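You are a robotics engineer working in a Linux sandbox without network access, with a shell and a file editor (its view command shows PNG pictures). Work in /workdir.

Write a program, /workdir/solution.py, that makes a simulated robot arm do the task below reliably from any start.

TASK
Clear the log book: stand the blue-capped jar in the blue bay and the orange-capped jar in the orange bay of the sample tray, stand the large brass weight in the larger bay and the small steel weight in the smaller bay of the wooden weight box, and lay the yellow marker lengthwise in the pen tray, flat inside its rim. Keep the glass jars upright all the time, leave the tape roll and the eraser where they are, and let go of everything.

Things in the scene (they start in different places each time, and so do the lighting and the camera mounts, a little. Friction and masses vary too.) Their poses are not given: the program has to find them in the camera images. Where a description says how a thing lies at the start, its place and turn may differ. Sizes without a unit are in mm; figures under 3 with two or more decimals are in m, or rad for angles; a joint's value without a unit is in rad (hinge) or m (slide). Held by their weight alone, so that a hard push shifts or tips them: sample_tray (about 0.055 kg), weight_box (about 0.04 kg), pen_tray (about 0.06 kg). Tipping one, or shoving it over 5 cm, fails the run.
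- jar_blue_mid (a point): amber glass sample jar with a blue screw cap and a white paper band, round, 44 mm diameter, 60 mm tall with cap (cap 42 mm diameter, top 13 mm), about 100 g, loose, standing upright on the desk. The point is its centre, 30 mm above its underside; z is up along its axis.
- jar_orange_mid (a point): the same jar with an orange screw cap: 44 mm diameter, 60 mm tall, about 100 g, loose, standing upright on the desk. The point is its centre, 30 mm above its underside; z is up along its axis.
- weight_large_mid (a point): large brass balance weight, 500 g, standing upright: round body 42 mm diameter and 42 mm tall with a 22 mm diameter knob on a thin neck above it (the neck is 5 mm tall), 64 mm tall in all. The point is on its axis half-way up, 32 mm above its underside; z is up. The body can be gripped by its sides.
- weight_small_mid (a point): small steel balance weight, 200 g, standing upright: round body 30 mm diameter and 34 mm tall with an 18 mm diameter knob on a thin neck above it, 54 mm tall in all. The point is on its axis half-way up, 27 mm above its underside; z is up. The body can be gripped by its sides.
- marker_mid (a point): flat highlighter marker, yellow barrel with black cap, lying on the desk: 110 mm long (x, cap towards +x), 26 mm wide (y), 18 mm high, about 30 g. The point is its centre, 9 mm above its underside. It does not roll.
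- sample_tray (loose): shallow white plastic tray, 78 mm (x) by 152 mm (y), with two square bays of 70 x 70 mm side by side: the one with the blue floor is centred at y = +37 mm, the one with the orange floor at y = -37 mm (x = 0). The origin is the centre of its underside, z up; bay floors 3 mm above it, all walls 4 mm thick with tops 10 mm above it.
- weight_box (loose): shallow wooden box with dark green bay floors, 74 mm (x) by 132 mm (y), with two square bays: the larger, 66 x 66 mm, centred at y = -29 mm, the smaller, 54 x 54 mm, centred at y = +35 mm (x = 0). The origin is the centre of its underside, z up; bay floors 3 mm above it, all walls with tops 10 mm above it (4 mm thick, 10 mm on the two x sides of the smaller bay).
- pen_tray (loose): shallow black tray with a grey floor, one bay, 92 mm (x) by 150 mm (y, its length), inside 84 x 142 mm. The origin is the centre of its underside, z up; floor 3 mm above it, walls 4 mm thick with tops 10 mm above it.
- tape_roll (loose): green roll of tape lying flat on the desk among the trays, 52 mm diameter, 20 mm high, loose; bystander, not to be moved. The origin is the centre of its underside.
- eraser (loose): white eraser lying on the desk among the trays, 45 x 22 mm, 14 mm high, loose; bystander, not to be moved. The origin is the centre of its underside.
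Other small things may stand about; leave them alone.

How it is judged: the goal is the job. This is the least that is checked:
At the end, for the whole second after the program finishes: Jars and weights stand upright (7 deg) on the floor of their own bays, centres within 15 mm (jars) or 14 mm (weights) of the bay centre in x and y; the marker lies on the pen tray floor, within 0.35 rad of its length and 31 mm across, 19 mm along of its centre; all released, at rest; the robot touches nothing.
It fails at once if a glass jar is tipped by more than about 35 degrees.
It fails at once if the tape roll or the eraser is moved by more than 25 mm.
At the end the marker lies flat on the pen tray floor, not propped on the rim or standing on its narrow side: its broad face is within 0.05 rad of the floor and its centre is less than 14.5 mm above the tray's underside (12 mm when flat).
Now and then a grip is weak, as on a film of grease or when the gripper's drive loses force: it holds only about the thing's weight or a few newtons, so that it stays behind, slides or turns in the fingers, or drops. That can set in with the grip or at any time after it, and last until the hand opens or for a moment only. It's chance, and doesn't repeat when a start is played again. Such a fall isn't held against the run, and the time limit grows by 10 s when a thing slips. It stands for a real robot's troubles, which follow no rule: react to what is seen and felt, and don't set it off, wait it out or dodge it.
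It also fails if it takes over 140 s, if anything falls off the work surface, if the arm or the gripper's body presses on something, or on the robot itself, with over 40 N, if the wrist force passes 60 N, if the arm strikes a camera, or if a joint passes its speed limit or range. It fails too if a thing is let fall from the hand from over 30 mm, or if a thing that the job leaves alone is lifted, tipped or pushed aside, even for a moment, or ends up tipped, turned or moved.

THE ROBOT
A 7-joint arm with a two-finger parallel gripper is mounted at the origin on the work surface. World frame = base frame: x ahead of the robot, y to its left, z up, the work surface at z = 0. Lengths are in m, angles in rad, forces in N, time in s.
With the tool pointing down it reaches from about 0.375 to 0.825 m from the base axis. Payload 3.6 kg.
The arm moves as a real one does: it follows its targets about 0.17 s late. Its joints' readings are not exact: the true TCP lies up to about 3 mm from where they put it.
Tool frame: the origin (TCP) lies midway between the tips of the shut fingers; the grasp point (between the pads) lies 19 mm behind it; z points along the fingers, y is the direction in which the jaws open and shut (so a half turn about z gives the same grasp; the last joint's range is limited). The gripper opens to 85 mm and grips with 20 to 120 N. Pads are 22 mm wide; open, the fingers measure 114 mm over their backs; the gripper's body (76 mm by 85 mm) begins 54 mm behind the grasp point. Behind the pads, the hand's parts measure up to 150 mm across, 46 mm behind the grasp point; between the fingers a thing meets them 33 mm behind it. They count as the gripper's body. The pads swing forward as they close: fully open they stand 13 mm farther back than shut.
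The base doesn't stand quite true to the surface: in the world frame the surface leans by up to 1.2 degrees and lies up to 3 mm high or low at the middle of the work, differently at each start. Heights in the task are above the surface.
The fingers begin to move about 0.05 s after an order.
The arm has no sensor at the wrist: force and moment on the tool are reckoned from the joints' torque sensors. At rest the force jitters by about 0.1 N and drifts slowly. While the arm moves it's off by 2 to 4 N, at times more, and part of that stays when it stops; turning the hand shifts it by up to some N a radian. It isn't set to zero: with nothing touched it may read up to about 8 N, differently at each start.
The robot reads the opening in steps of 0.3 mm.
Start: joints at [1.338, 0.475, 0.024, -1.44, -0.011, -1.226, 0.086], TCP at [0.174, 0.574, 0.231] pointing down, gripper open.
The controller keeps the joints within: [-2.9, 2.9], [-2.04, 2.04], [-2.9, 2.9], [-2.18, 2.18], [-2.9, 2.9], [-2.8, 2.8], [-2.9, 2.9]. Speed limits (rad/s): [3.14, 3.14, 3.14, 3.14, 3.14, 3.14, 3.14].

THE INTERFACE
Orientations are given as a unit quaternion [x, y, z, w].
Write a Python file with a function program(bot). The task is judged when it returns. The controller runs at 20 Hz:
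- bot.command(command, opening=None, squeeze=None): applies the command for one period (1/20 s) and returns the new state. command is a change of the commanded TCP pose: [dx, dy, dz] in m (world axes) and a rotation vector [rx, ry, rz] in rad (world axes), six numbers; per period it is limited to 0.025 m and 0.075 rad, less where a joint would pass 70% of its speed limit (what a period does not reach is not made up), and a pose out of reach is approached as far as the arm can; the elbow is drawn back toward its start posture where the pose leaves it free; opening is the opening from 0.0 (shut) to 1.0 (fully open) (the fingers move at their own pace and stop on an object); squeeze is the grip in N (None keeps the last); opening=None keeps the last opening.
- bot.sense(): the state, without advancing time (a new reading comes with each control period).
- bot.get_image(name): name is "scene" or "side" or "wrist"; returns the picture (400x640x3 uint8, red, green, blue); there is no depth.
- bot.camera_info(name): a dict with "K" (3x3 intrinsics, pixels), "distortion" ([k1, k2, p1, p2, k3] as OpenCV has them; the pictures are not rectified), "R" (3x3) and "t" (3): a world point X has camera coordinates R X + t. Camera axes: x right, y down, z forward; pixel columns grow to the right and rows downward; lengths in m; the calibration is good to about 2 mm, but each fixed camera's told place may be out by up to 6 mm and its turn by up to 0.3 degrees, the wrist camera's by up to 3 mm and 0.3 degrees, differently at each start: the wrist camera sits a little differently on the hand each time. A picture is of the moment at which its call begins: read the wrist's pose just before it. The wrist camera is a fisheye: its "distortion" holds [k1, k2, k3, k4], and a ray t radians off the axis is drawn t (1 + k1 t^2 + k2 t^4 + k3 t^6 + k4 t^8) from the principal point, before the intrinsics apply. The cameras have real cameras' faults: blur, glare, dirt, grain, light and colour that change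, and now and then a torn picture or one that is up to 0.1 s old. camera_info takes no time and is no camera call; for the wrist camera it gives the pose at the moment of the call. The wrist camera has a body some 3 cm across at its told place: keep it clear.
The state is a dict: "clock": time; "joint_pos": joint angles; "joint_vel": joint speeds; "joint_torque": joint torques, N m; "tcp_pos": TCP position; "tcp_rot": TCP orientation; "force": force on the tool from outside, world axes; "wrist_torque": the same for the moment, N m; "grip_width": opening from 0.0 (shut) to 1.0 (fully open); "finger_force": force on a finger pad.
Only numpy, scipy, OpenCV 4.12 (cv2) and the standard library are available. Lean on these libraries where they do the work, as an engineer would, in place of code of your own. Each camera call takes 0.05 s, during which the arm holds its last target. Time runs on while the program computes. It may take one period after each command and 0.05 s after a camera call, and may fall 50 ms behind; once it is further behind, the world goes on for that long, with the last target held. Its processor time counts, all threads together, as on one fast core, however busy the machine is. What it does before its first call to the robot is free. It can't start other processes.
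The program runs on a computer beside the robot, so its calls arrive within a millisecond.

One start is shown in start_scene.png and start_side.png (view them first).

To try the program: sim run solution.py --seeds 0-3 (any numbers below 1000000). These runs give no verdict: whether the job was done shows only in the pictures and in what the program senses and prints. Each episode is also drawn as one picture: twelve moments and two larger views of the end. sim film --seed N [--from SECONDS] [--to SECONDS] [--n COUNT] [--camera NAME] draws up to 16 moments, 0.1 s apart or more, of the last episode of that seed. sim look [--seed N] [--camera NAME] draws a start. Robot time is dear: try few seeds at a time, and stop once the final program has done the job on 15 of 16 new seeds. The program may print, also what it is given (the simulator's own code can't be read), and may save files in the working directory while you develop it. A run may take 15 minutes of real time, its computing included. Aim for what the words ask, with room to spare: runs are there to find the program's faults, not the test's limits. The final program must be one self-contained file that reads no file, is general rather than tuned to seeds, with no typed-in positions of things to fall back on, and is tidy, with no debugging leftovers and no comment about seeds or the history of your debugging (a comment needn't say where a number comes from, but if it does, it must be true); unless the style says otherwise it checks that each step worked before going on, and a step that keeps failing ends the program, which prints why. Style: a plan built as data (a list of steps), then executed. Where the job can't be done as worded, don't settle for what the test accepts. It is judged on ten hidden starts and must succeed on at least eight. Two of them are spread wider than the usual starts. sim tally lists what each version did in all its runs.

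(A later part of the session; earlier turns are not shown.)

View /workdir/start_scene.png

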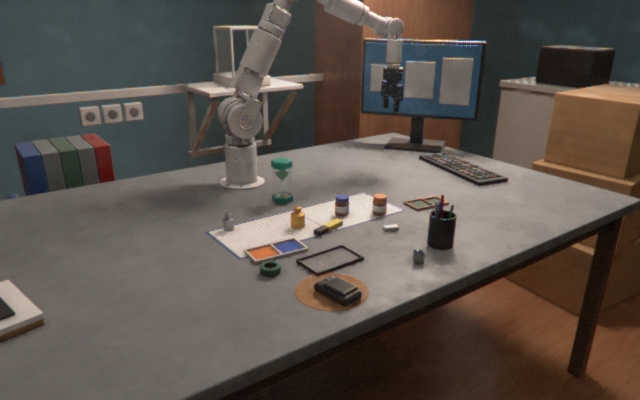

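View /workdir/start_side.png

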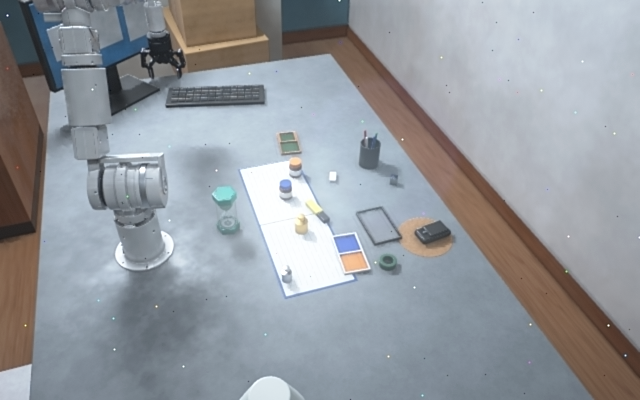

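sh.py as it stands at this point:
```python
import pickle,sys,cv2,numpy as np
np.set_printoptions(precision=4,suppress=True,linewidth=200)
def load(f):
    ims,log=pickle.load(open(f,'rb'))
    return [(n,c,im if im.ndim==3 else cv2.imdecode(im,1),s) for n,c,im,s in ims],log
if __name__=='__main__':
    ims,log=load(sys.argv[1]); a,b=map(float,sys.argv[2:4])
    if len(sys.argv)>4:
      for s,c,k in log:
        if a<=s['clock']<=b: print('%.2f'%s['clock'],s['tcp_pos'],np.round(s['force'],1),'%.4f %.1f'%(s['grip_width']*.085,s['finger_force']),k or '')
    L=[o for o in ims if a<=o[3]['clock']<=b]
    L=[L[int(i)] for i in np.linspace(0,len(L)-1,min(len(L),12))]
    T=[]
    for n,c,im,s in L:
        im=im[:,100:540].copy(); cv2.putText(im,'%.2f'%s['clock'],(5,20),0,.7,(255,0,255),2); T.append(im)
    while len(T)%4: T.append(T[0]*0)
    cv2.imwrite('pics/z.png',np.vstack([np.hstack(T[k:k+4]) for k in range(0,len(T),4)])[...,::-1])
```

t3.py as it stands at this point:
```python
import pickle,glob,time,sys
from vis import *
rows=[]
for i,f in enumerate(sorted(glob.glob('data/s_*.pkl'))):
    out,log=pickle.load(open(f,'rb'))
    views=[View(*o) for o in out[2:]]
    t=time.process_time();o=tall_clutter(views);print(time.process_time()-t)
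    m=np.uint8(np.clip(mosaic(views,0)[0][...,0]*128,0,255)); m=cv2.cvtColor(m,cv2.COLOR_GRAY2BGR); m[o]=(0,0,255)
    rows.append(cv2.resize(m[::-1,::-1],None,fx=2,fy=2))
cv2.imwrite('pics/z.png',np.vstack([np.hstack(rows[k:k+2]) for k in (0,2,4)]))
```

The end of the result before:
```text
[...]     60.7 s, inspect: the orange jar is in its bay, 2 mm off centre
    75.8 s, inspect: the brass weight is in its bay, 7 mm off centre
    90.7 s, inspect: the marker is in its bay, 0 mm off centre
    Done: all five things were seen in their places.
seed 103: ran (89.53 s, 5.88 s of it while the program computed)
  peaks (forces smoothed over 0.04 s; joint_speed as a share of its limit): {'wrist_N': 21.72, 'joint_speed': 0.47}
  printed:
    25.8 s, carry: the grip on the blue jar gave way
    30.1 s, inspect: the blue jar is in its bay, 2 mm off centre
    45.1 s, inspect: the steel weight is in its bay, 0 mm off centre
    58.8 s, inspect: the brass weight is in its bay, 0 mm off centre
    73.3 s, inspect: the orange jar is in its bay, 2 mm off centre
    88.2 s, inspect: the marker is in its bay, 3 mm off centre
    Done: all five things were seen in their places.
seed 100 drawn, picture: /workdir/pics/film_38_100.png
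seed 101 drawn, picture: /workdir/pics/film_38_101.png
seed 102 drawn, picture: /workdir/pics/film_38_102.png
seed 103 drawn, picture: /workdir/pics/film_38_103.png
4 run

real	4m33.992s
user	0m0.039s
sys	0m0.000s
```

```bash
cd /workdir; cat > ends.py <<'E'
import sys,cv2,numpy as np
T=[]
for f in sys.argv[1:]:
    im=cv2.imread(f)[675:]; T.append(np.hstack([im[:330,:600],cv2.resize(im[130:350,780:1060],(420,330),interpolation=cv2.INTER_CUBIC)])); cv2.putText(T[-1],f[-7:-4],(5,320),0,1,(255,0,255),2)
if len(T)%2: T.append(T[0]*0)
cv2.imwrite('pics/z.png',np.vstack([np.hstack(T[k:k+2]) for k in range(0,len(T),2)]))
E
python3 ends.py pics/film_38_10?.png; sed -n 1,640p solution.py
```

View /workdir/pics/z.png

```text
"""Clear the log book: jars into the sample tray, weights into the weight box, marker into the pen tray.

Things are found by fitting their known outlines to the edges in several pictures at once. After a
survey with the wrist camera, the plan (a list of steps) moves them one by one: sight, grasp, carry
low while the grip is felt and watched, set down by touch, inspect. A failed step has the thing put
down and tried again; repeated failure ends the program with the reason.

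A pose is (x, y, z, yaw) in the world frame: of a thing's underside, or of the hand's TCP.
"""
import copy
import itertools
from collections import Counter, deque
from dataclasses import dataclass

import cv2
import numpy as np
from scipy import fft, ndimage, optimize, sparse
from scipy.sparse.csgraph import dijkstra
from scipy.spatial.transform import Rotation

cv2.setNumThreads(1)

# ---------------------------------------------------------------- the things

# Pictures are held as (lightness, red - green, yellow - blue). An outline is
# tagged with the way these change from outside to inside; ANY takes any change.
BLUE = (0.0, -0.3, -0.8)
ORANGE = (0.0, 0.8, 0.45)
YELLOW = (0.0, 0.0, 0.8)
BRASS = (0.0, 0.3, 1.0)
GREEN = (-0.25, -1.0, 0.0)
WOOD = (0.0, 1.0, 0.6)
DARK = (-0.6, 0.0, 0.0)
PALE = (0.6, 0.0, 0.0)
ANY = None


@dataclass(frozen=True)
class Drum:
    """An upright cylinder on a thing's axis; a `covered` one has its top hidden."""
    radius: float
    bottom: float
    top: float
    tint: tuple
    covered: bool = False


@dataclass(frozen=True)
class Slab:
    """A box in a thing's frame; a `hollow` one is seen from inside, like a bay."""
    centre: tuple
    size: tuple
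    bottom: float
    top: float
    tint: tuple
    hollow: bool = False


def jar(tint):
    return (Drum(0.021, 0.047, 0.060, tint), Drum(0.022, 0.0, 0.047, ANY, covered=True))


SHAPES = {
    "weight box": (Slab((0, -0.029), (0.066, 0.066), 0.003, 0.010, GREEN, True),
                   Slab((0, 0.035), (0.054, 0.054), 0.003, 0.010, GREEN, True),
                   Slab((0, 0), (0.074, 0.132), 0.0, 0.010, WOOD)),
    "sample tray": (Slab((0, 0.037), (0.070, 0.070), 0.003, 0.010, BLUE, True),
                    Slab((0, -0.037), (0.070, 0.070), 0.003, 0.010, ORANGE, True)),
    "pen tray": (Slab((0, 0), (0.084, 0.142), 0.003, 0.010, PALE, True),
                 Slab((0, 0), (0.092, 0.150), 0.0, 0.010, DARK)),
    "marker": (Slab((-0.0215, 0), (0.067, 0.026), 0.0, 0.018, YELLOW),
               Slab((0.033, 0), (0.042, 0.023), 0.001, 0.017, DARK)),
    "marker on edge": (Slab((-0.0215, 0), (0.067, 0.018), 0.0, 0.026, YELLOW),
                       Slab((0.033, 0), (0.042, 0.016), 0.0015, 0.0245, DARK)),
    "blue jar": jar(BLUE),
    "orange jar": jar(ORANGE),
    "brass weight": (Drum(0.021, 0.0, 0.042, BRASS), Drum(0.011, 0.047, 0.064, ANY)),
    "tape roll": (Drum(0.026, 0.0, 0.020, GREEN),),
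    "steel weight": (Drum(0.015, 0.0, 0.034, ANY), Drum(0.009, 0.039, 0.054, ANY)),
    "eraser": (Slab((0, 0), (0.045, 0.022), 0.0, 0.014, PALE),),
}


def is_round(name):
    return isinstance(SHAPES[name][0], Drum)


def height_of(name):
    return max(part.top for part in SHAPES[name])


def wrap(angle):
    return (angle + np.pi) % (2 * np.pi) - np.pi


def half_wrap(angle):
    return wrap(2 * angle) / 2


def turn(yaw, xy):
    c, s = np.cos(yaw), np.sin(yaw)
    return np.stack([c * xy[..., 0] - s * xy[..., 1], s * xy[..., 0] + c * xy[..., 1]], -1)


def around(pose, reach, step):
    """Copies of a pose on a square lattice about it."""
    span = np.arange(-reach, reach + step / 2, step)
    return pose + np.array([(x, y, 0, 0) for x in span for y in span])


def distance_to(name, pose, xy):
    """Horizontal distance from points to a thing's footprint (negative inside)."""
    local = turn(-pose[3], xy - pose[:2])
    if is_round(name):
        return np.linalg.norm(local, axis=-1) - max(part.radius for part in SHAPES[name])
    return np.min([(np.abs(local - part.centre) - np.divide(part.size, 2)).max(-1)
                   for part in SHAPES[name]], axis=0)


def pad_setback(gap):
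    """How far the pad tips stand behind the TCP at a given opening."""
    return 0.013 * (max(gap, 0.0) / 0.085) ** 2.5


# -------------------------------------------------------------------- vision

class View:
    """One picture with its camera model and the pixels that can be trusted."""

    def __init__(self, camera, info, image, state, margin=9):
        self.wrist = camera == "wrist"
        self.K, self.R, self.t = (np.array(info[k], np.float32) for k in "KRt")
        self.dist = np.asarray(info["distortion"], np.float32)
        self.eye = -self.R.T @ self.t
        rgb = cv2.GaussianBlur(image, (0, 0), 1.2 if self.wrist else 0.7).astype(np.float32)
        level = np.median(rgb[100:240:4, 200:440:4].reshape(-1, 3), axis=0)
        mix = np.float32([[1 / 3, 1 / 3, 1 / 3], [1, -1, 0], [0.5, 0.5, -1]])
        self.colours = cv2.transform(rgb, mix / (level + 8))
        gain = 0.5 if self.wrist else 0.25
        self.slopes = [cv2.Sobel(self.colours, -1, *order, scale=gain) for order in ((1, 0), (0, 1))]
        self.free = np.ones(image.shape[:2], np.uint8)
        self.tinted = {}
        if self.wrist:
            self._hide_hand(state, margin)

    def _hide_hand(self, state, margin):
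        gap = 0.085 * state["grip_width"]
        tip, half = -pad_setback(gap), gap / 2
        pad = [(0.011, half, tip), (0.011, half + 0.008, tip),
               (0.011, half, tip - 0.036), (0.011, half + 0.014, tip - 0.036)]
        knuckle = [(0.014, half, tip - 0.042), (0.014, half + 0.030, tip - 0.045),
                   (0.014, half + 0.024, -0.105), (0.014, 0.030, -0.105)]
        link = [(0.018, half, tip - 0.042), (0.018, half + 0.008, tip - 0.045),
                (0.018, 0.008, -0.095), (0.018, 0.020, -0.105)]
        palm = [(0.010, 0.035, -0.070), (0.010, 0.0, -0.070), (0.036, 0.040, -0.13), (0.036, 0.0, -0.13)]
        hand = Rotation.from_quat(state["tcp_rot"])
        for part, side in itertools.product((pad, knuckle, link, palm), (1, -1)):
            corners = np.vstack([np.multiply(part, (1, side, 1)), np.multiply(part, (-1, side, 1))])
            self.hide(hand.apply(corners) + state["tcp_pos"], margin)

    def hide(self, points, margin):
        """Distrust the pixels behind a convex body, and `margin` pixels round it."""
        hull = cv2.convexHull(np.int32(self.project(points)).reshape(-1, 2))
        cv2.fillConvexPoly(self.free, hull, 0)
        cv2.polylines(self.free, [hull], True, 0, 2 * margin)

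    def project(self, points):
        p = self.R @ np.asarray(points, np.float32).reshape(-1, 3).T + self.t[:, None]
        r = np.sqrt(p[0] ** 2 + p[1] ** 2) + 1e-9
        if self.wrist:
            a = np.minimum(np.arctan2(r, p[2]), 1.6)
            scale = a * (1 + a * a * (self.dist[0] + a * a * self.dist[1])) / r
        else:
            scale = (1 + self.dist[0] * (r / p[2]) ** 2) / p[2]
        pixels = np.stack([self.K[0, 0] * p[0] * scale + self.K[0, 2],
                           self.K[1, 1] * p[1] * scale + self.K[1, 2]], -1)
        return pixels.reshape(np.shape(points)[:-1] + (2,))

    def seen(self, pixels):
        return cv2.remap(self.free, pixels, None, cv2.INTER_NEAREST) > 0

    def slope(self, pixels, tint):
        """Gradient (along columns, along rows) of a tint, or of lightness for ANY."""
        if tint not in self.tinted:
            self.tinted[tint] = cv2.merge([cv2.transform(s, np.float32([tint or (1, 0, 0)])) for s in self.slopes])
        values = cv2.remap(self.tinted[tint], pixels, None, cv2.INTER_LINEAR)
        return values[..., 0], values[..., 1]

    def merit(self, xy):
        """How much a look at a place counts: shallow wrist looks catch the glare."""
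        if not self.wrist:
            return np.full(xy.shape[:-1], 0.5)
        return 1 / (1 + ((xy - self.eye[:2]) ** 2).sum(-1) / self.eye[2] ** 2) ** 2


def outline(part, poses, eye):
    """Points (pose, point, xyz) once round a part as seen from `eye`, and which of their links show."""
    to_eye = eye[:2] - poses[:, :2]
    if isinstance(part, Drum):
        spread = np.arccos(np.minimum(part.radius / (np.hypot(*to_eye.T) + 1e-9), 1))[:, None]
        near = spread * np.linspace(-1, 1, 7)
        far = np.pi + (np.pi - spread) * np.linspace(-1, 1, 11)
        angle = np.hstack([near, spread, far, -spread, -spread]) + np.arctan2(to_eye[:, 1:], to_eye[:, :1])
        xy = part.radius * np.stack([np.cos(angle), np.sin(angle)], -1)
        rise = np.r_[np.zeros(7), 0.5, np.ones(11), 0.5, 0]
        shown = np.ones(20)
        shown[8:18] = not part.covered
    else:
        corners = part.centre + np.array([(1, -1), (1, 1), (-1, 1), (-1, -1), (1, -1)]) * np.divide(part.size, 2)
        local = np.linspace(corners[:-1], corners[1:], 6, axis=1).reshape(-1, 2)
        normals = np.repeat([(1, 0), (0, 1), (-1, 0), (0, -1)], 6, axis=0)
        facing = ((turn(-poses[:, 3], to_eye)[:, None] - local) * normals).sum(-1) > 0
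        rise = facing == part.hollow
        xy = turn(poses[:, 3:], local[None])
        shown = np.arange(23) % 6 < 5
    z = poses[:, 2:3] + part.bottom + rise * (part.top - part.bottom)
    return np.dstack([poses[:, None, :2] + xy, z]), shown


def evidence(name, poses, view, painted_for=None):
    """Edge strength summed along the outline at each pose, and the outline's visible length.
    With `painted_for`, the outline is that of a flat mark which looks like the thing in that other view."""
    total, length = 0.0, 0.0
    eye = (painted_for or view).eye
    for part in SHAPES[name]:
        points, shown = outline(part, poses, eye)
        if painted_for:
            points = eye + (points - eye) * ((eye[2] - poses[:, 2:3]) / (eye[2] - points[..., 2]))[..., None]
        pixels = view.project(points)
        link = np.diff(pixels, axis=1)
        middle = pixels[:, :-1] + link / 2
        size = np.sqrt(link[..., 0] ** 2 + link[..., 1] ** 2) + 1e-6
        du, dv = view.slope(middle, part.tint)
        steepness = np.sqrt(du * du + dv * dv) + 1e-6
        inward = (du * link[..., 1] - dv * link[..., 0]) / (size * steepness)
        fit = 2 * inward ** 2 - 1 if part.tint is ANY else inward * inward * inward
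        weight = size * shown * view.seen(middle)
        total = total + (np.log1p(steepness / 0.04) * fit * weight).sum(1)
        length = length + weight.sum(1)
    merit = view.merit(poses[:, :2])
    return total * merit, length * merit


def score(name, poses, views):
    """Mean edge strength over all views, for each pose (x, y, z of the underside, yaw)."""
    total, length = np.sum([evidence(name, np.atleast_2d(poses), view) for view in views], axis=0)
    return total / (length + 30)


def relief(name, poses, views):
    """By how much a standing thing explains the views better than a flat mark, such as a shadow, does."""
    poses = np.atleast_2d(poses)
    total, length = np.sum([evidence(name, poses, *pair) for pair in itertools.permutations(views, 2)], axis=0)
    return score(name, poses, views) - total / (length + 30)


def refine(name, poses, views, step, rounds, free_z=False):
    """Climb the score from each of several poses with shrinking steps."""
    poses = np.array(poses, float, ndmin=2)
    moves = np.array(list(itertools.product((0, -1, 1), (0, -1, 1), (0, -1.5, 1.5) if free_z else (0,),
                                            (0,) if is_round(name) else (0, -20, 20))))
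    for _ in range(rounds):
        trials = poses[:, None] + step * moves
        scores = score(name, trials.reshape(-1, 4), views).reshape(len(poses), -1)
        poses = trials[np.arange(len(poses)), scores.argmax(1)]
        step *= 0.65
    return poses, scores.max(1)


def register(view, poses):
    """Shift a fixed camera's picture so that the things already found fall on their outlines."""
    centre = view.K[:2, 2].copy()
    for step in (3.0, 2.0, 1.0, 0.5):
        trials, totals = centre + step * np.array(list(itertools.product((-1, 0, 1), repeat=2))), []
        for trial in trials:
            view.K[:2, 2] = trial
            totals.append(sum(score(name, pose, [view])[0] for name, pose in poses.items()))
        centre = trials[np.argmax(totals)]
    view.K[:2, 2] = centre


CELL = 0.004
GRID = np.stack(np.meshgrid(np.arange(0.16, 0.928, CELL), np.arange(-0.64, 0.64, CELL), indexing="ij"), -1)
MIDDLE = np.array([0.55, 0.0])
IN_REACH = ((np.abs(np.linalg.norm(GRID, axis=-1) - 0.57) < 0.245)
            & (GRID[..., 0] > 0.25) & (np.abs(GRID[..., 1]) < 0.56))


def grid_pixels(view, height):
    return view.project(np.dstack([GRID, np.full(GRID.shape[:2], height)]))


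def mosaic(views, height):
    """The wrist pictures merged on a level plane, and the cells that they cover."""
    total, weights = 0.0, 1e-9
    for view in views:
        if view.wrist:
            pixels = grid_pixels(view, height)
            weight = view.seen(pixels) * view.merit(GRID) ** 3
            total = total + cv2.remap(view.colours, pixels, None, cv2.INTER_LINEAR) * weight[..., None]
            weights = weights + weight
    covered = weights > 1e-6
    nearest = ndimage.distance_transform_edt(~covered, return_distances=False, return_indices=True)
    return np.float32(total / weights[..., None])[tuple(nearest)], covered


def plan_pattern(parts, yaw):
    """What the rims of some parts look like from above, as a filter for the mosaic."""
    span = np.arange(-24, 25) * CELL
    local = turn(-yaw, np.stack(np.meshgrid(span, span, indexing="ij"), -1))
    pattern = 0.0
    for part in parts:
        if isinstance(part, Drum):
            outside = np.linalg.norm(local, axis=-1) - part.radius
        else:
            outside = (np.abs(local - part.centre) - np.divide(part.size, 2)).max(-1)
        ridge = np.exp(-0.5 * (outside / 0.005) ** 2) * outside
        inner, outer = np.maximum(-ridge, 0), np.maximum(ridge, 0)
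        pattern = pattern + (inner / inner.sum() - outer / outer.sum())[..., None] * part.tint
    return np.float32(pattern)


def candidates(name, views, allowed, count):
    """Likely poses of a thing: the peaks of its plan pattern matched against the mosaic."""
    parts = SHAPES[name][:1] if is_round(name) else SHAPES[name]
    colours, seen = mosaic(views, parts[0].top)
    yaws = [0.0] if is_round(name) else np.arange(0, 2 * np.pi, np.pi / 14)
    spectrum = fft.rfft2(colours, axes=(0, 1))
    responses = [fft.irfft2((spectrum * fft.rfft2(plan_pattern(parts, yaw), seen.shape, (0, 1)).conj()).sum(-1))
                 for yaw in yaws]
    responses = np.roll(responses, (24, 24), (1, 2))
    response = responses.max(0)
    peaks = best_peaks(response * (allowed & ndimage.binary_erosion(seen, iterations=4)), count)
    return np.c_[GRID[peaks], np.zeros(len(peaks[0])), np.take(yaws, responses.argmax(0)[peaks])]


def best_peaks(response, count):
    peaks = np.argwhere((response == ndimage.maximum_filter(response, 7)) & (response > 0))
    return tuple(peaks[np.argsort(-response[tuple(peaks.T)])[:count]].T)


def without_things(views, poses, margin=4):
    """Copies of views in which the things at the given poses are not trusted."""
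    masked = [copy.copy(view) for view in views]
    for view in masked:
        view.free = view.free.copy()
        for name, pose in poses.items():
            corners = [outline(part, pose[None], view.eye)[0][0] for part in SHAPES[name]]
            view.hide(np.vstack(corners), margin if view.wrist else 1)
    return masked


def desk_slope(views):
    """The slope (along x, along y) of the plane on which flat marks line up from view to view."""
    places = np.stack(np.meshgrid(np.arange(0.30, 0.86, 0.002), np.arange(-0.5, 0.5, 0.002), indexing="ij"), -1)
    heights = np.linspace(-0.02, 0.02, 17)
    lights = [view.colours[..., 0].copy() for view in views]
    agreement = []
    for height in heights:
        edges = []
        for view, light in zip(views, lights):
            pixels = view.project(np.dstack([places, np.full(places.shape[:2], height)]))
            edge = cv2.Sobel(cv2.GaussianBlur(cv2.remap(light, pixels, None, cv2.INTER_LINEAR), (0, 0), 1.2), -1, 1, 0)
            edges.append(edge / np.sqrt(cv2.blur(edge * edge, (9, 9)) + 0.04 ** 2) * view.seen(pixels))
        match = sum(a * b for skip in (1, 2) for a, b in zip(edges, edges[skip:]))
        agreement.append(cv2.resize(match, None, fx=0.05, fy=0.05, interpolation=cv2.INTER_AREA))
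    patches = cv2.resize(places, None, fx=0.05, fy=0.05, interpolation=cv2.INTER_AREA) - MIDDLE
    spline = ndimage.spline_filter(np.array(agreement), mode="nearest")

    def misfit(plane):
        layer = (plane[0] + patches @ plane[1:] - heights[0]) / (heights[1] - heights[0])
        return -ndimage.map_coordinates(spline, [layer, *np.indices(layer.shape)], prefilter=False, mode="nearest").sum()

    best = optimize.brute(misfit, [(-0.006, 0.006), (-0.021, 0.021), (-0.021, 0.021)], Ns=7, finish=None)
    simplex = best + np.vstack([np.zeros(3), np.diag([0.001, 0.003, 0.003])])
    fitted = optimize.minimize(misfit, best, method="Nelder-Mead", options={"initial_simplex": simplex})
    return np.clip(fitted.x[1:], -0.022, 0.022)


def tall_clutter(views):
    """Grid cells where, by nearly all views, something dark or green stands higher than the job's things."""
    marks = []
    for view in views:
        light, red, _ = cv2.split(view.colours)
        mark = np.uint8((light < 0.5) | (-red > 0.1 * light + 0.03))
        marks.append(cv2.morphologyEx(mark, cv2.MORPH_CLOSE, np.ones((5, 5), np.uint8)))
    occupied = np.zeros(GRID.shape[:2], bool)
    for height in np.arange(0.075, 0.15, 0.01):
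        votes, looks = 0, 0
        for view, mark in zip(views, marks):
            pixels = grid_pixels(view, height)
            seen = view.seen(pixels)
            votes, looks = votes + seen * cv2.remap(mark, pixels, None, cv2.INTER_NEAREST), looks + seen
        occupied |= ndimage.binary_opening((votes >= 4) & (votes >= looks - 1), iterations=3)
    return ndimage.binary_dilation(occupied, iterations=2)


class GripWatch:
    """Tells whether a held thing still sits as gripped, by matching pictures with those taken before."""

    SAGS = np.arange(0.0, 0.031, 0.003)

    def __init__(self, name, pose, view):
        span = np.arange(-0.07, 0.07, 0.0012)
        sheet = np.stack(np.meshgrid(span, span[35:-35], indexing="ij"), -1)
        sheet = turn(np.arctan2(*(view.eye - pose[:3])[1::-1]), sheet) + pose[:2]
        height = pose[2] + 0.75 * height_of(name)
        self.pixels = [view.project(np.dstack([sheet, np.full(sheet.shape[:2], height - sag)])) for sag in self.SAGS]
        on_thing = view.seen(self.pixels[0]) & ~without_things([view], {name: pose}, 2)[0].seen(self.pixels[0])
        self.masks = [on_thing & view.seen(pixels) for pixels in self.pixels]
        self.model, self.likeness = self._detail(view)[0], 1.0

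    def _detail(self, view):
        fine = view.colours - cv2.GaussianBlur(view.colours, (0, 0), 4)
        fine /= np.sqrt(cv2.GaussianBlur((fine * fine).sum(-1), (0, 0), 4) + 0.03 ** 2)[..., None]
        return [cv2.remap(fine, pixels, None, cv2.INTER_LINEAR) for pixels in self.pixels]

    def in_place(self, view):
        """False if the picture fits better with the thing slid down, or has suddenly lost its likeness."""
        patches = self._detail(view)
        matches = np.array([np.corrcoef(self.model[mask].ravel(), patch[mask].ravel())[0, 1]
                            for patch, mask in zip(patches, self.masks)])
        likeness = matches[:2].max()
        if matches.max() > likeness + 0.15 or likeness < max(0.2, self.likeness - 0.4):
            return False
        if matches.argmax() == 0:
            self.model += 0.2 * (patches[0] - self.model)
        self.likeness = likeness
        return True


# ----------------------------------------------------------------------- arm

PERIOD = 0.05
LAG = 4                 # periods by which the arm trails its target
FULL_GAP = 0.085


class StepFailed(Exception):
    """A step did not have the effect it should have had."""


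def pointing_down(yaw, lean=0.0):
    return Rotation.from_euler("xz", [np.pi + lean, yaw])


class Arm:
    """Smooth moves of the downward-pointing hand through poses (x, y, z, yaw)."""

    def __init__(self, bot):
        self.bot = bot
        self.state = bot.sense()
        self.sent_pos = np.array(self.state["tcp_pos"])
        self.sent_rot = Rotation.from_quat(self.state["tcp_rot"])
        self.goal = self.pose
        self.lean = 0.0         # of the hand, sideways about its x axis
        self.trail = deque([self.goal] * LAG, LAG)

    @property
    def pose(self):
        x_axis = Rotation.from_quat(self.state["tcp_rot"]).apply([1, 0, 0])
        bearing = np.arctan2(*self.state["tcp_pos"][1::-1])
        return np.r_[self.state["tcp_pos"], bearing + wrap(np.arctan2(x_axis[1], x_axis[0]) - bearing)]

    @property
    def gap(self):
        return self.state["grip_width"] * FULL_GAP

    def aim(self, goal, trim=(0, 0, 0), **grip):
        """One period towards a pose; on the axes in `trim` the arm's standing error is worked off."""
        self.sent_pos += 0.12 * np.multiply(trim, self.state["tcp_pos"] - self.trail[0][:3])
        shift = goal[:3] - self.sent_pos
        spin = (pointing_down(goal[3], self.lean) * self.sent_rot.inv()).as_rotvec()
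        shift *= min(1, 0.024 / (np.linalg.norm(shift) + 1e-9))
        spin *= min(1, 0.072 / (np.linalg.norm(spin) + 1e-9))
        self.state = self.bot.command(np.r_[shift, spin], **grip)
        self.sent_pos += shift
        self.sent_rot = Rotation.from_rotvec(spin) * self.sent_rot
        self.goal = np.array(goal)
        self.trail.append(self.goal)

    def route(self, poses, speed, turn_rate=1.1):
        """One pose per period from the present goal through `poses` (a speed for all legs or for each)."""
        poses = np.vstack([self.goal, poses])
        legs = np.diff(poses, axis=0)
        seconds = np.maximum(np.linalg.norm(legs[:, :3], axis=1) / speed, np.abs(legs[:, 3]) / turn_rate)
        times = np.r_[0, np.cumsum(seconds + 1e-6)]
        ticks = np.arange(-8, times[-1] / PERIOD + 9) * PERIOD
        ease = np.hanning(11)[1:-1]
        return np.stack([np.convolve(np.interp(ticks, times, axis), ease / ease.sum(), "valid")
                         for axis in poses.T], 1)[1:]

    def move(self, poses, speed=0.35):
        for goal in self.route(poses, speed):
            self.aim(goal)

    def settle(self, periods=8):
        """Let the arm come to rest, for longer if it has to work off an error first."""
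        for count in range(1, 45):
            twist = Rotation.from_quat(self.state["tcp_rot"]) * pointing_down(self.goal[3], self.lean).inv()
            if count > LAG + 1:
                self.sent_rot = twist ** 0.12 * self.sent_rot
            self.aim(self.goal, trim=(count > LAG + 1,) * 3)
            miss = np.linalg.norm(self.pose[:3] - self.goal[:3])
            if count >= periods and miss < 0.007 and twist.magnitude() < 0.03:
                return
        if miss > 0.02:
            raise StepFailed(f"the hand cannot reach {np.round(self.goal[:3], 3)}")

    def lower(self, z, speed, limit):
        """Go straight down to z; stop and return True if something pushes back with `limit` newtons."""
        forces = deque([self.state["force"][2]] * 12, 12)
        route = self.route([*self.goal[:2], z, self.goal[3]], speed)
        for goal in np.vstack([route, route[[-1] * LAG]]):
            self.aim(goal, trim=(1, 1, 0))
            if self.state["force"][2] - np.median(list(forces)[:8]) > limit:
                self.aim(np.r_[goal[:2], self.pose[2], goal[3]])
                return True
            forces.append(self.state["force"][2])
        return False

    def halt(self):
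        """Stop as short as the arm can."""
        here = self.pose
        self.aim(here + 0.3 * (self.goal - here))
        for _ in range(LAG):
            self.aim(self.goal)

    def rise(self, z, speed=0.2):
        if z > self.goal[2]:
            self.move([*self.goal[:2], z, self.goal[3]], speed)

    def lean_to(self, lean):
        """Turn the hand sideways about the TCP, slowly: the whole arm has to swing for it."""
        if lean != self.lean:
            start = self.lean
            for phase in np.linspace(0, np.pi, int(55 * abs(lean - start)) + 4):
                self.lean = lean + (start - lean) * (1 + np.cos(phase)) / 2
                self.aim(self.goal)
            self.settle()

    def set_gap(self, gap, squeeze=None, wait=True):
        """Order an opening and, if asked, wait until the fingers have stopped."""
        self.aim(self.goal, opening=min(gap / FULL_GAP, 1.0), squeeze=squeeze)
        gaps = []
        while wait and len(gaps) < 50 and (len(gaps) < 6 or np.ptp(gaps[-4:]) > 0.0004):
            self.aim(self.goal)
            gaps.append(self.gap)

    def close(self, width, squeeze):
        """Close gently on a thing of a known width, then squeeze."""
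        for gap in np.arange(self.gap, width - 0.008, -0.003):
            self.set_gap(gap, 20, wait=False)
        self.set_gap(0.0, squeeze)

    def look(self, camera="wrist", frames=1, margin=9):
        state, info = self.bot.sense(), self.bot.camera_info(camera)
        images = [self.bot.get_image(camera) for _ in range(frames)]
        self.state = self.bot.sense()
        image = images[0] if frames == 1 else np.uint8(np.median(images, axis=0))
        return View(camera, info, image, state, margin)


# --------------------------------------------------------------------- world

SURE = 0.45             # least outline score at which a thing counts as seen
STEEL = "steel weight"  # grey like the desk and the shadows, so it is searched for in its own way
STEEL_SURE = 0.3
STEEL_SURE_IN_BAY = 0.7
CLUTTER_HEIGHT = 0.18   # taken for any tall bystander
FLOOR = 0.003           # bay floors over the desk
RIM = 0.010             # tray walls over the desk
TRAYS = ("weight box", "sample tray", "pen tray")


class World:
    """What the cameras have told so far: the desk's plane, tall clutter and the poses of things."""

    def __init__(self, wrist_views, fixed_views):
        self.poses, self.qualities, self.plane = {}, {}, np.zeros(3)
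        for name in (*TRAYS, "marker", "blue jar", "orange jar", "brass weight", "tape roll"):
            self._find(name, wrist_views)
        self._level(wrist_views)
        for view in fixed_views:
            register(view, self.poses)
        groups = [without_things(views, self.poses) for views in (wrist_views, fixed_views[:1], fixed_views[1:])]
        self.clutter = tall_clutter(sum(groups, []))
        self.steel_guesses = self._guess_steel(groups)
        self.poses[STEEL] = self.steel_guesses[0][1]
        self._find("eraser", wrist_views, 0.035)

    def desk(self, xy):
        return self.plane[0] + (np.asarray(xy)[..., :2] - MIDDLE) @ self.plane[1:]

    def _level(self, views):
        """The desk's slope from its markings, and its height from the things that stand on it."""
        self.plane[1:] = desk_slope(without_things(views, self.poses, 7))
        self.poses = {name: self.fit(name, pose, views)[0] for name, pose in self.poses.items()}
        free = [refine(name, pose, views, 0.002, 6, free_z=True)[0][0] for name, pose in self.poses.items()]
        self.plane[0] = np.mean([pose[2] - self.desk(pose) for pose in free])
        self.poses = {name: self.fit(name, pose, views, step=0.001)[0] for name, pose in self.poses.items()}

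    def fit(self, name, seeds, views, lift=0.0, step=0.003):
        """Best pose near the seeds for a thing standing `lift` above the desk, and its score."""
        seeds = np.array(seeds, float, ndmin=2)
        seeds[:, 2] = self.desk(seeds) + lift
        poses, scores = refine(name, seeds, views, step, 6)
        return poses[scores.argmax()], scores.max()

    def support(self, xy):
        """Height over the desk of what a thing would stand on at a place."""
        return FLOOR * any(distance_to(tray, self.poses[tray], xy[:2]) < 0 for tray in TRAYS)

    def others(self, name):
        """The poses of all loose things but one."""
        return {other: pose for other, pose in self.poses.items() if other not in (name, *TRAYS)}

    def relocate(self, name, views, reach=0.0):
        """A thing's pose and score at its last known place, or, after a mishap, within `reach` of it."""
        last = self.poses[name]
        seeds = around(last, 0.008, 0.008)
        if reach:
            yaws, step = ([0.0], 0.004) if is_round(name) else (np.arange(-1.0, 1.01, 0.2), 0.007)
            trials = np.vstack([around(last + (0, 0, 0, yaw), reach, step) for yaw in yaws])
            room = np.min([distance_to(*other, trials[:, :2]) for other in self.others(name).items()], axis=0)
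            trials = np.vstack([last, trials[room > 0.008]])
            trials[:, 2] = self.desk(trials)
            rating = score(name, trials, views) - 2 * np.linalg.norm(trials[:, :2] - last[:2], axis=1)
            if name == STEEL:
                rating += relief(name, trials, views)
            seeds = trials[np.argsort(-rating)[:6]]
        pose, _ = self.fit(name, seeds, views, self.support(last))
        return self.fit(name, pose, views, self.support(pose), 0.001)

    def on_edge(self, name, pose, quality, views):
        """The marker's pose if the views fit it better standing on its narrow side than lying flat."""
        if name != "marker":
            return None
        edge_pose, edge_quality = self.fit("marker on edge", around(pose, 0.004, 0.004), views, self.support(pose))
        return edge_pose if edge_quality > quality else None
```

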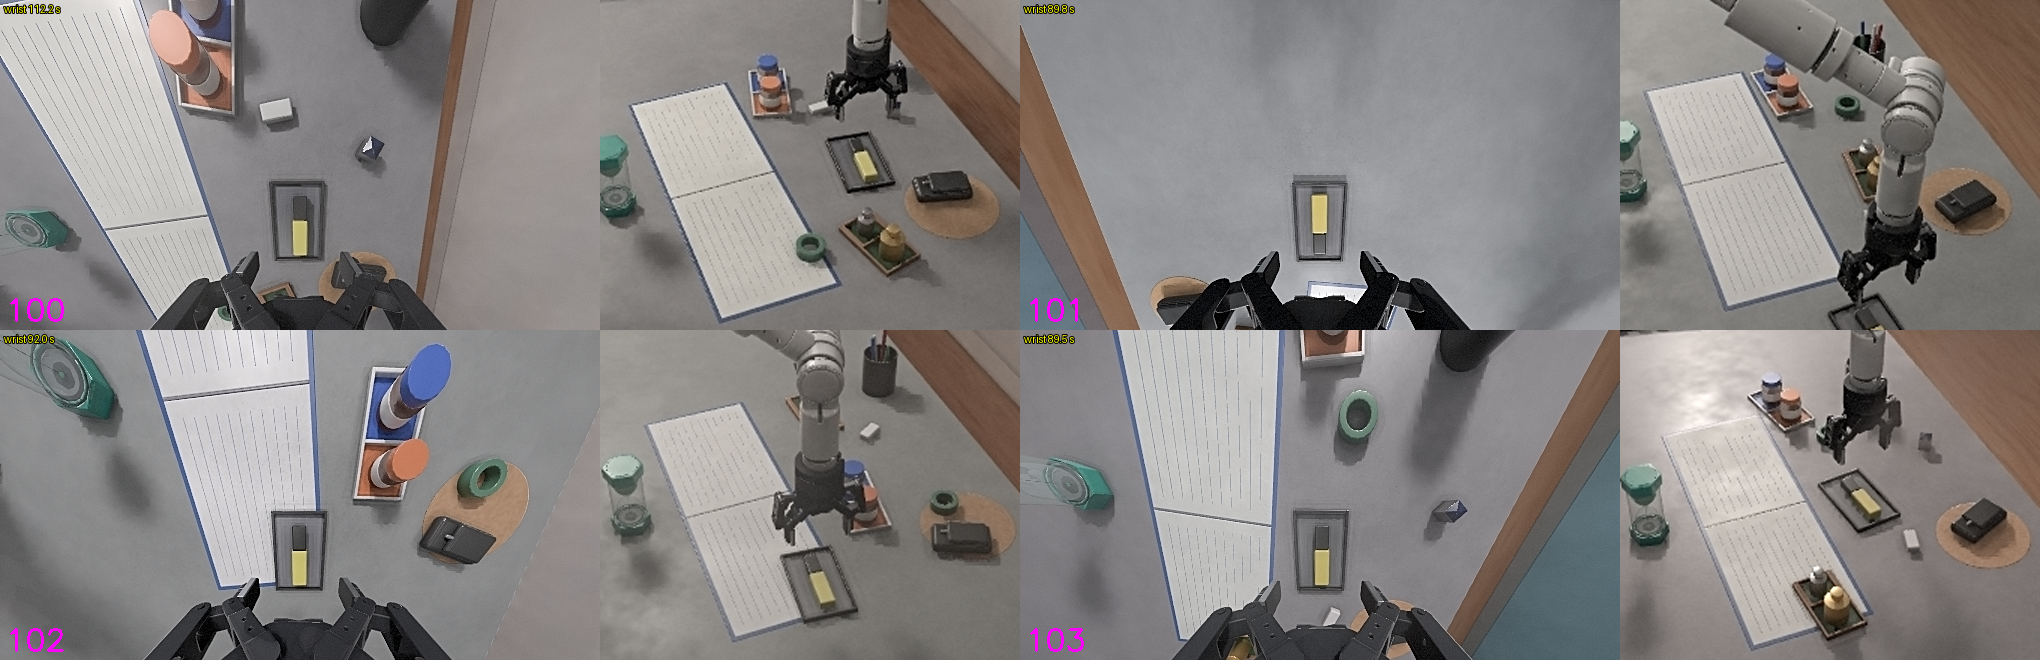

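```bash
cd /workdir; cat > t12.py <<'E'
import sys,glob,solution
from solution import *
from sh import load
T=[]
for f in ['data/r_'+x+'.pkl' for x in '25138_15427 25152_15423 25177_15424 25212_15428 25341_11701 25399_13488 25846_2430 26298_31528 26289_31529 26293_31530 26248_31533 24575_18213 24530_18218'.split()]:
    ims,lg=load(f)
    wv=[View(*o) for o in ims[6:12]]
    fx=[View(o[0],o[1],np.uint8(np.median([q[2] for q in ims[j:j+3]],0)),o[3]) for j in (0,3) for o in [ims[j]]]
    w=World(wv,fx); views=without_things(wv+fx,w.poses)
    occ=0
    for h in (0.015,0.025):
        votes=looks=0
        for v in views:
            px=grid_pixels(v,h); seen=v.seen(px)
            votes=votes+seen*(cv2.remap(v.colours[...,0].copy(),px,None,0)<0.5); looks=looks+seen
        occ=occ|ndimage.binary_opening((votes>=3)&(votes>=looks-1),iterations=1)
    m=np.uint8(np.clip(mosaic(wv,0)[0][...,0]*128,0,255)); m=cv2.cvtColor(m,cv2.COLOR_GRAY2RGB)
    m[w.clutter,0]=255; m[occ>0,2]=255
    for n,p in w.poses.items(): m[np.abs(distance_to(n,p,GRID))<.002]=(0,255,0)
    T.append(cv2.resize(m[::-1,::-1],(480,300)))
while len(T)%4: T.append(T[0]*0)
cv2.imwrite('pics/z.png',np.vstack([np.hstack(T[k:k+4]) for k in range(0,len(T),4)])[...,::-1])
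E
OPENBLAS_NUM_THREADS=1 python3 t12.py
cat > m.txt <<'E'


_i = Worker.inspect
def insp(self, name):
    _i(self, name)
    if 'weight' in name:
        w = self.world; e = lambda: np.round(1000 * turn(-self.put_yaw, (w.poses[name] - w.bay(name))[:2]), 1)
        print('   one view (tool x,y)', e()); self.inspect_closely(name); print('   more views', e())
Worker.inspect = insp
_g = Worker.grasp
def g(self, name):
    _g(self, name); print('   held', name, np.round(self.held * 1000, 1))
Worker.grasp = g
E
cat solution.py m.txt rec.txt > dev.py; sim run dev.py --seeds 100,102
```

View /workdir/pics/z.png

```text
seed 100: ran (100.61 s, 6.21 s of it while the program computed)
  peaks (forces smoothed over 0.04 s; joint_speed as a share of its limit): {'wrist_N': 27.06, 'joint_speed': 0.47}
  printed:
       held orange jar [ -1.7   0.3 -16.3  -0. ]
    30.7 s, inspect: the orange jar is in its bay, 2 mm off centre
       held blue jar [ -0.4   0.2 -15.7   0. ]
    44.7 s, inspect: the blue jar is in its bay, 1 mm off centre
       held brass weight [ -2.   -0.2 -18.5   0. ]
    59.6 s, inspect: the brass weight is in its bay, 4 mm off centre
       one view (tool x,y) [3.2 2.1]
    62.1 s, inspect: the brass weight is in its bay, 1 mm off centre
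       more views [1.1 1. ]
       held steel weight [  0.9   1.1 -14.    0. ]
    79.6 s, inspect: the steel weight is in its bay, 9 mm off centre
       one view (tool x,y) [-9.2 -1.8]
    83.2 s, inspect: the steel weight is in its bay, 0 mm off centre
       more views [ 0.3 -0.1]
    89.3 s, grasp: the grip on the marker is weak
       held marker [ 0.7  0.  -6.   0. ]
    99.0 s, inspect: the marker is in its bay, 4 mm off centre
    Done: all five things were seen in their places.
    end 99.0833 /workdir/data/r_27501_23874.pkl
seed 102: ran (97.86 s, 6.26 s of it while the program computed)
  peaks (forces smoothed over 0.04 s; joint_speed as a share of its limit): {'wrist_N': 19.2, 'joint_speed': 0.39}
  printed:
       held blue jar [ -0.5   0.6 -16.2   0. ]
    29.6 s, inspect: the blue jar is in its bay, 2 mm off centre
       held steel weight [  1.9  -1.6 -13.7  -0. ]
    44.1 s, inspect: the steel weight is in its bay, 1 mm off centre
       one view (tool x,y) [1.2 0.8]
    47.8 s, inspect: the steel weight is in its bay, 2 mm off centre
       more views [2.  0.9]
       held orange jar [ -2.7  -0.1 -15.1   0. ]
    63.8 s, inspect: the orange jar is in its bay, 3 mm off centre
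       held brass weight [  0.2  -0.2 -18.9  -0. ]
    79.0 s, inspect: the brass weight is in its bay, 8 mm off centre
       one view (tool x,y) [-7.6  1. ]
    81.4 s, inspect: the brass weight is in its bay, 7 mm off centre
       more views [-7.1 -0.2]
       held marker [ 0.6  0.  -5.7  0. ]
    96.3 s, inspect: the marker is in its bay, 0 mm off centre
    Done: all five things were seen in their places.
    end 96.3167 /workdir/data/r_27507_23875.pkl
seed 100 drawn, picture: /workdir/pics/film_40_100.png
seed 102 drawn, picture: /workdir/pics/film_40_102.png
2 run
```

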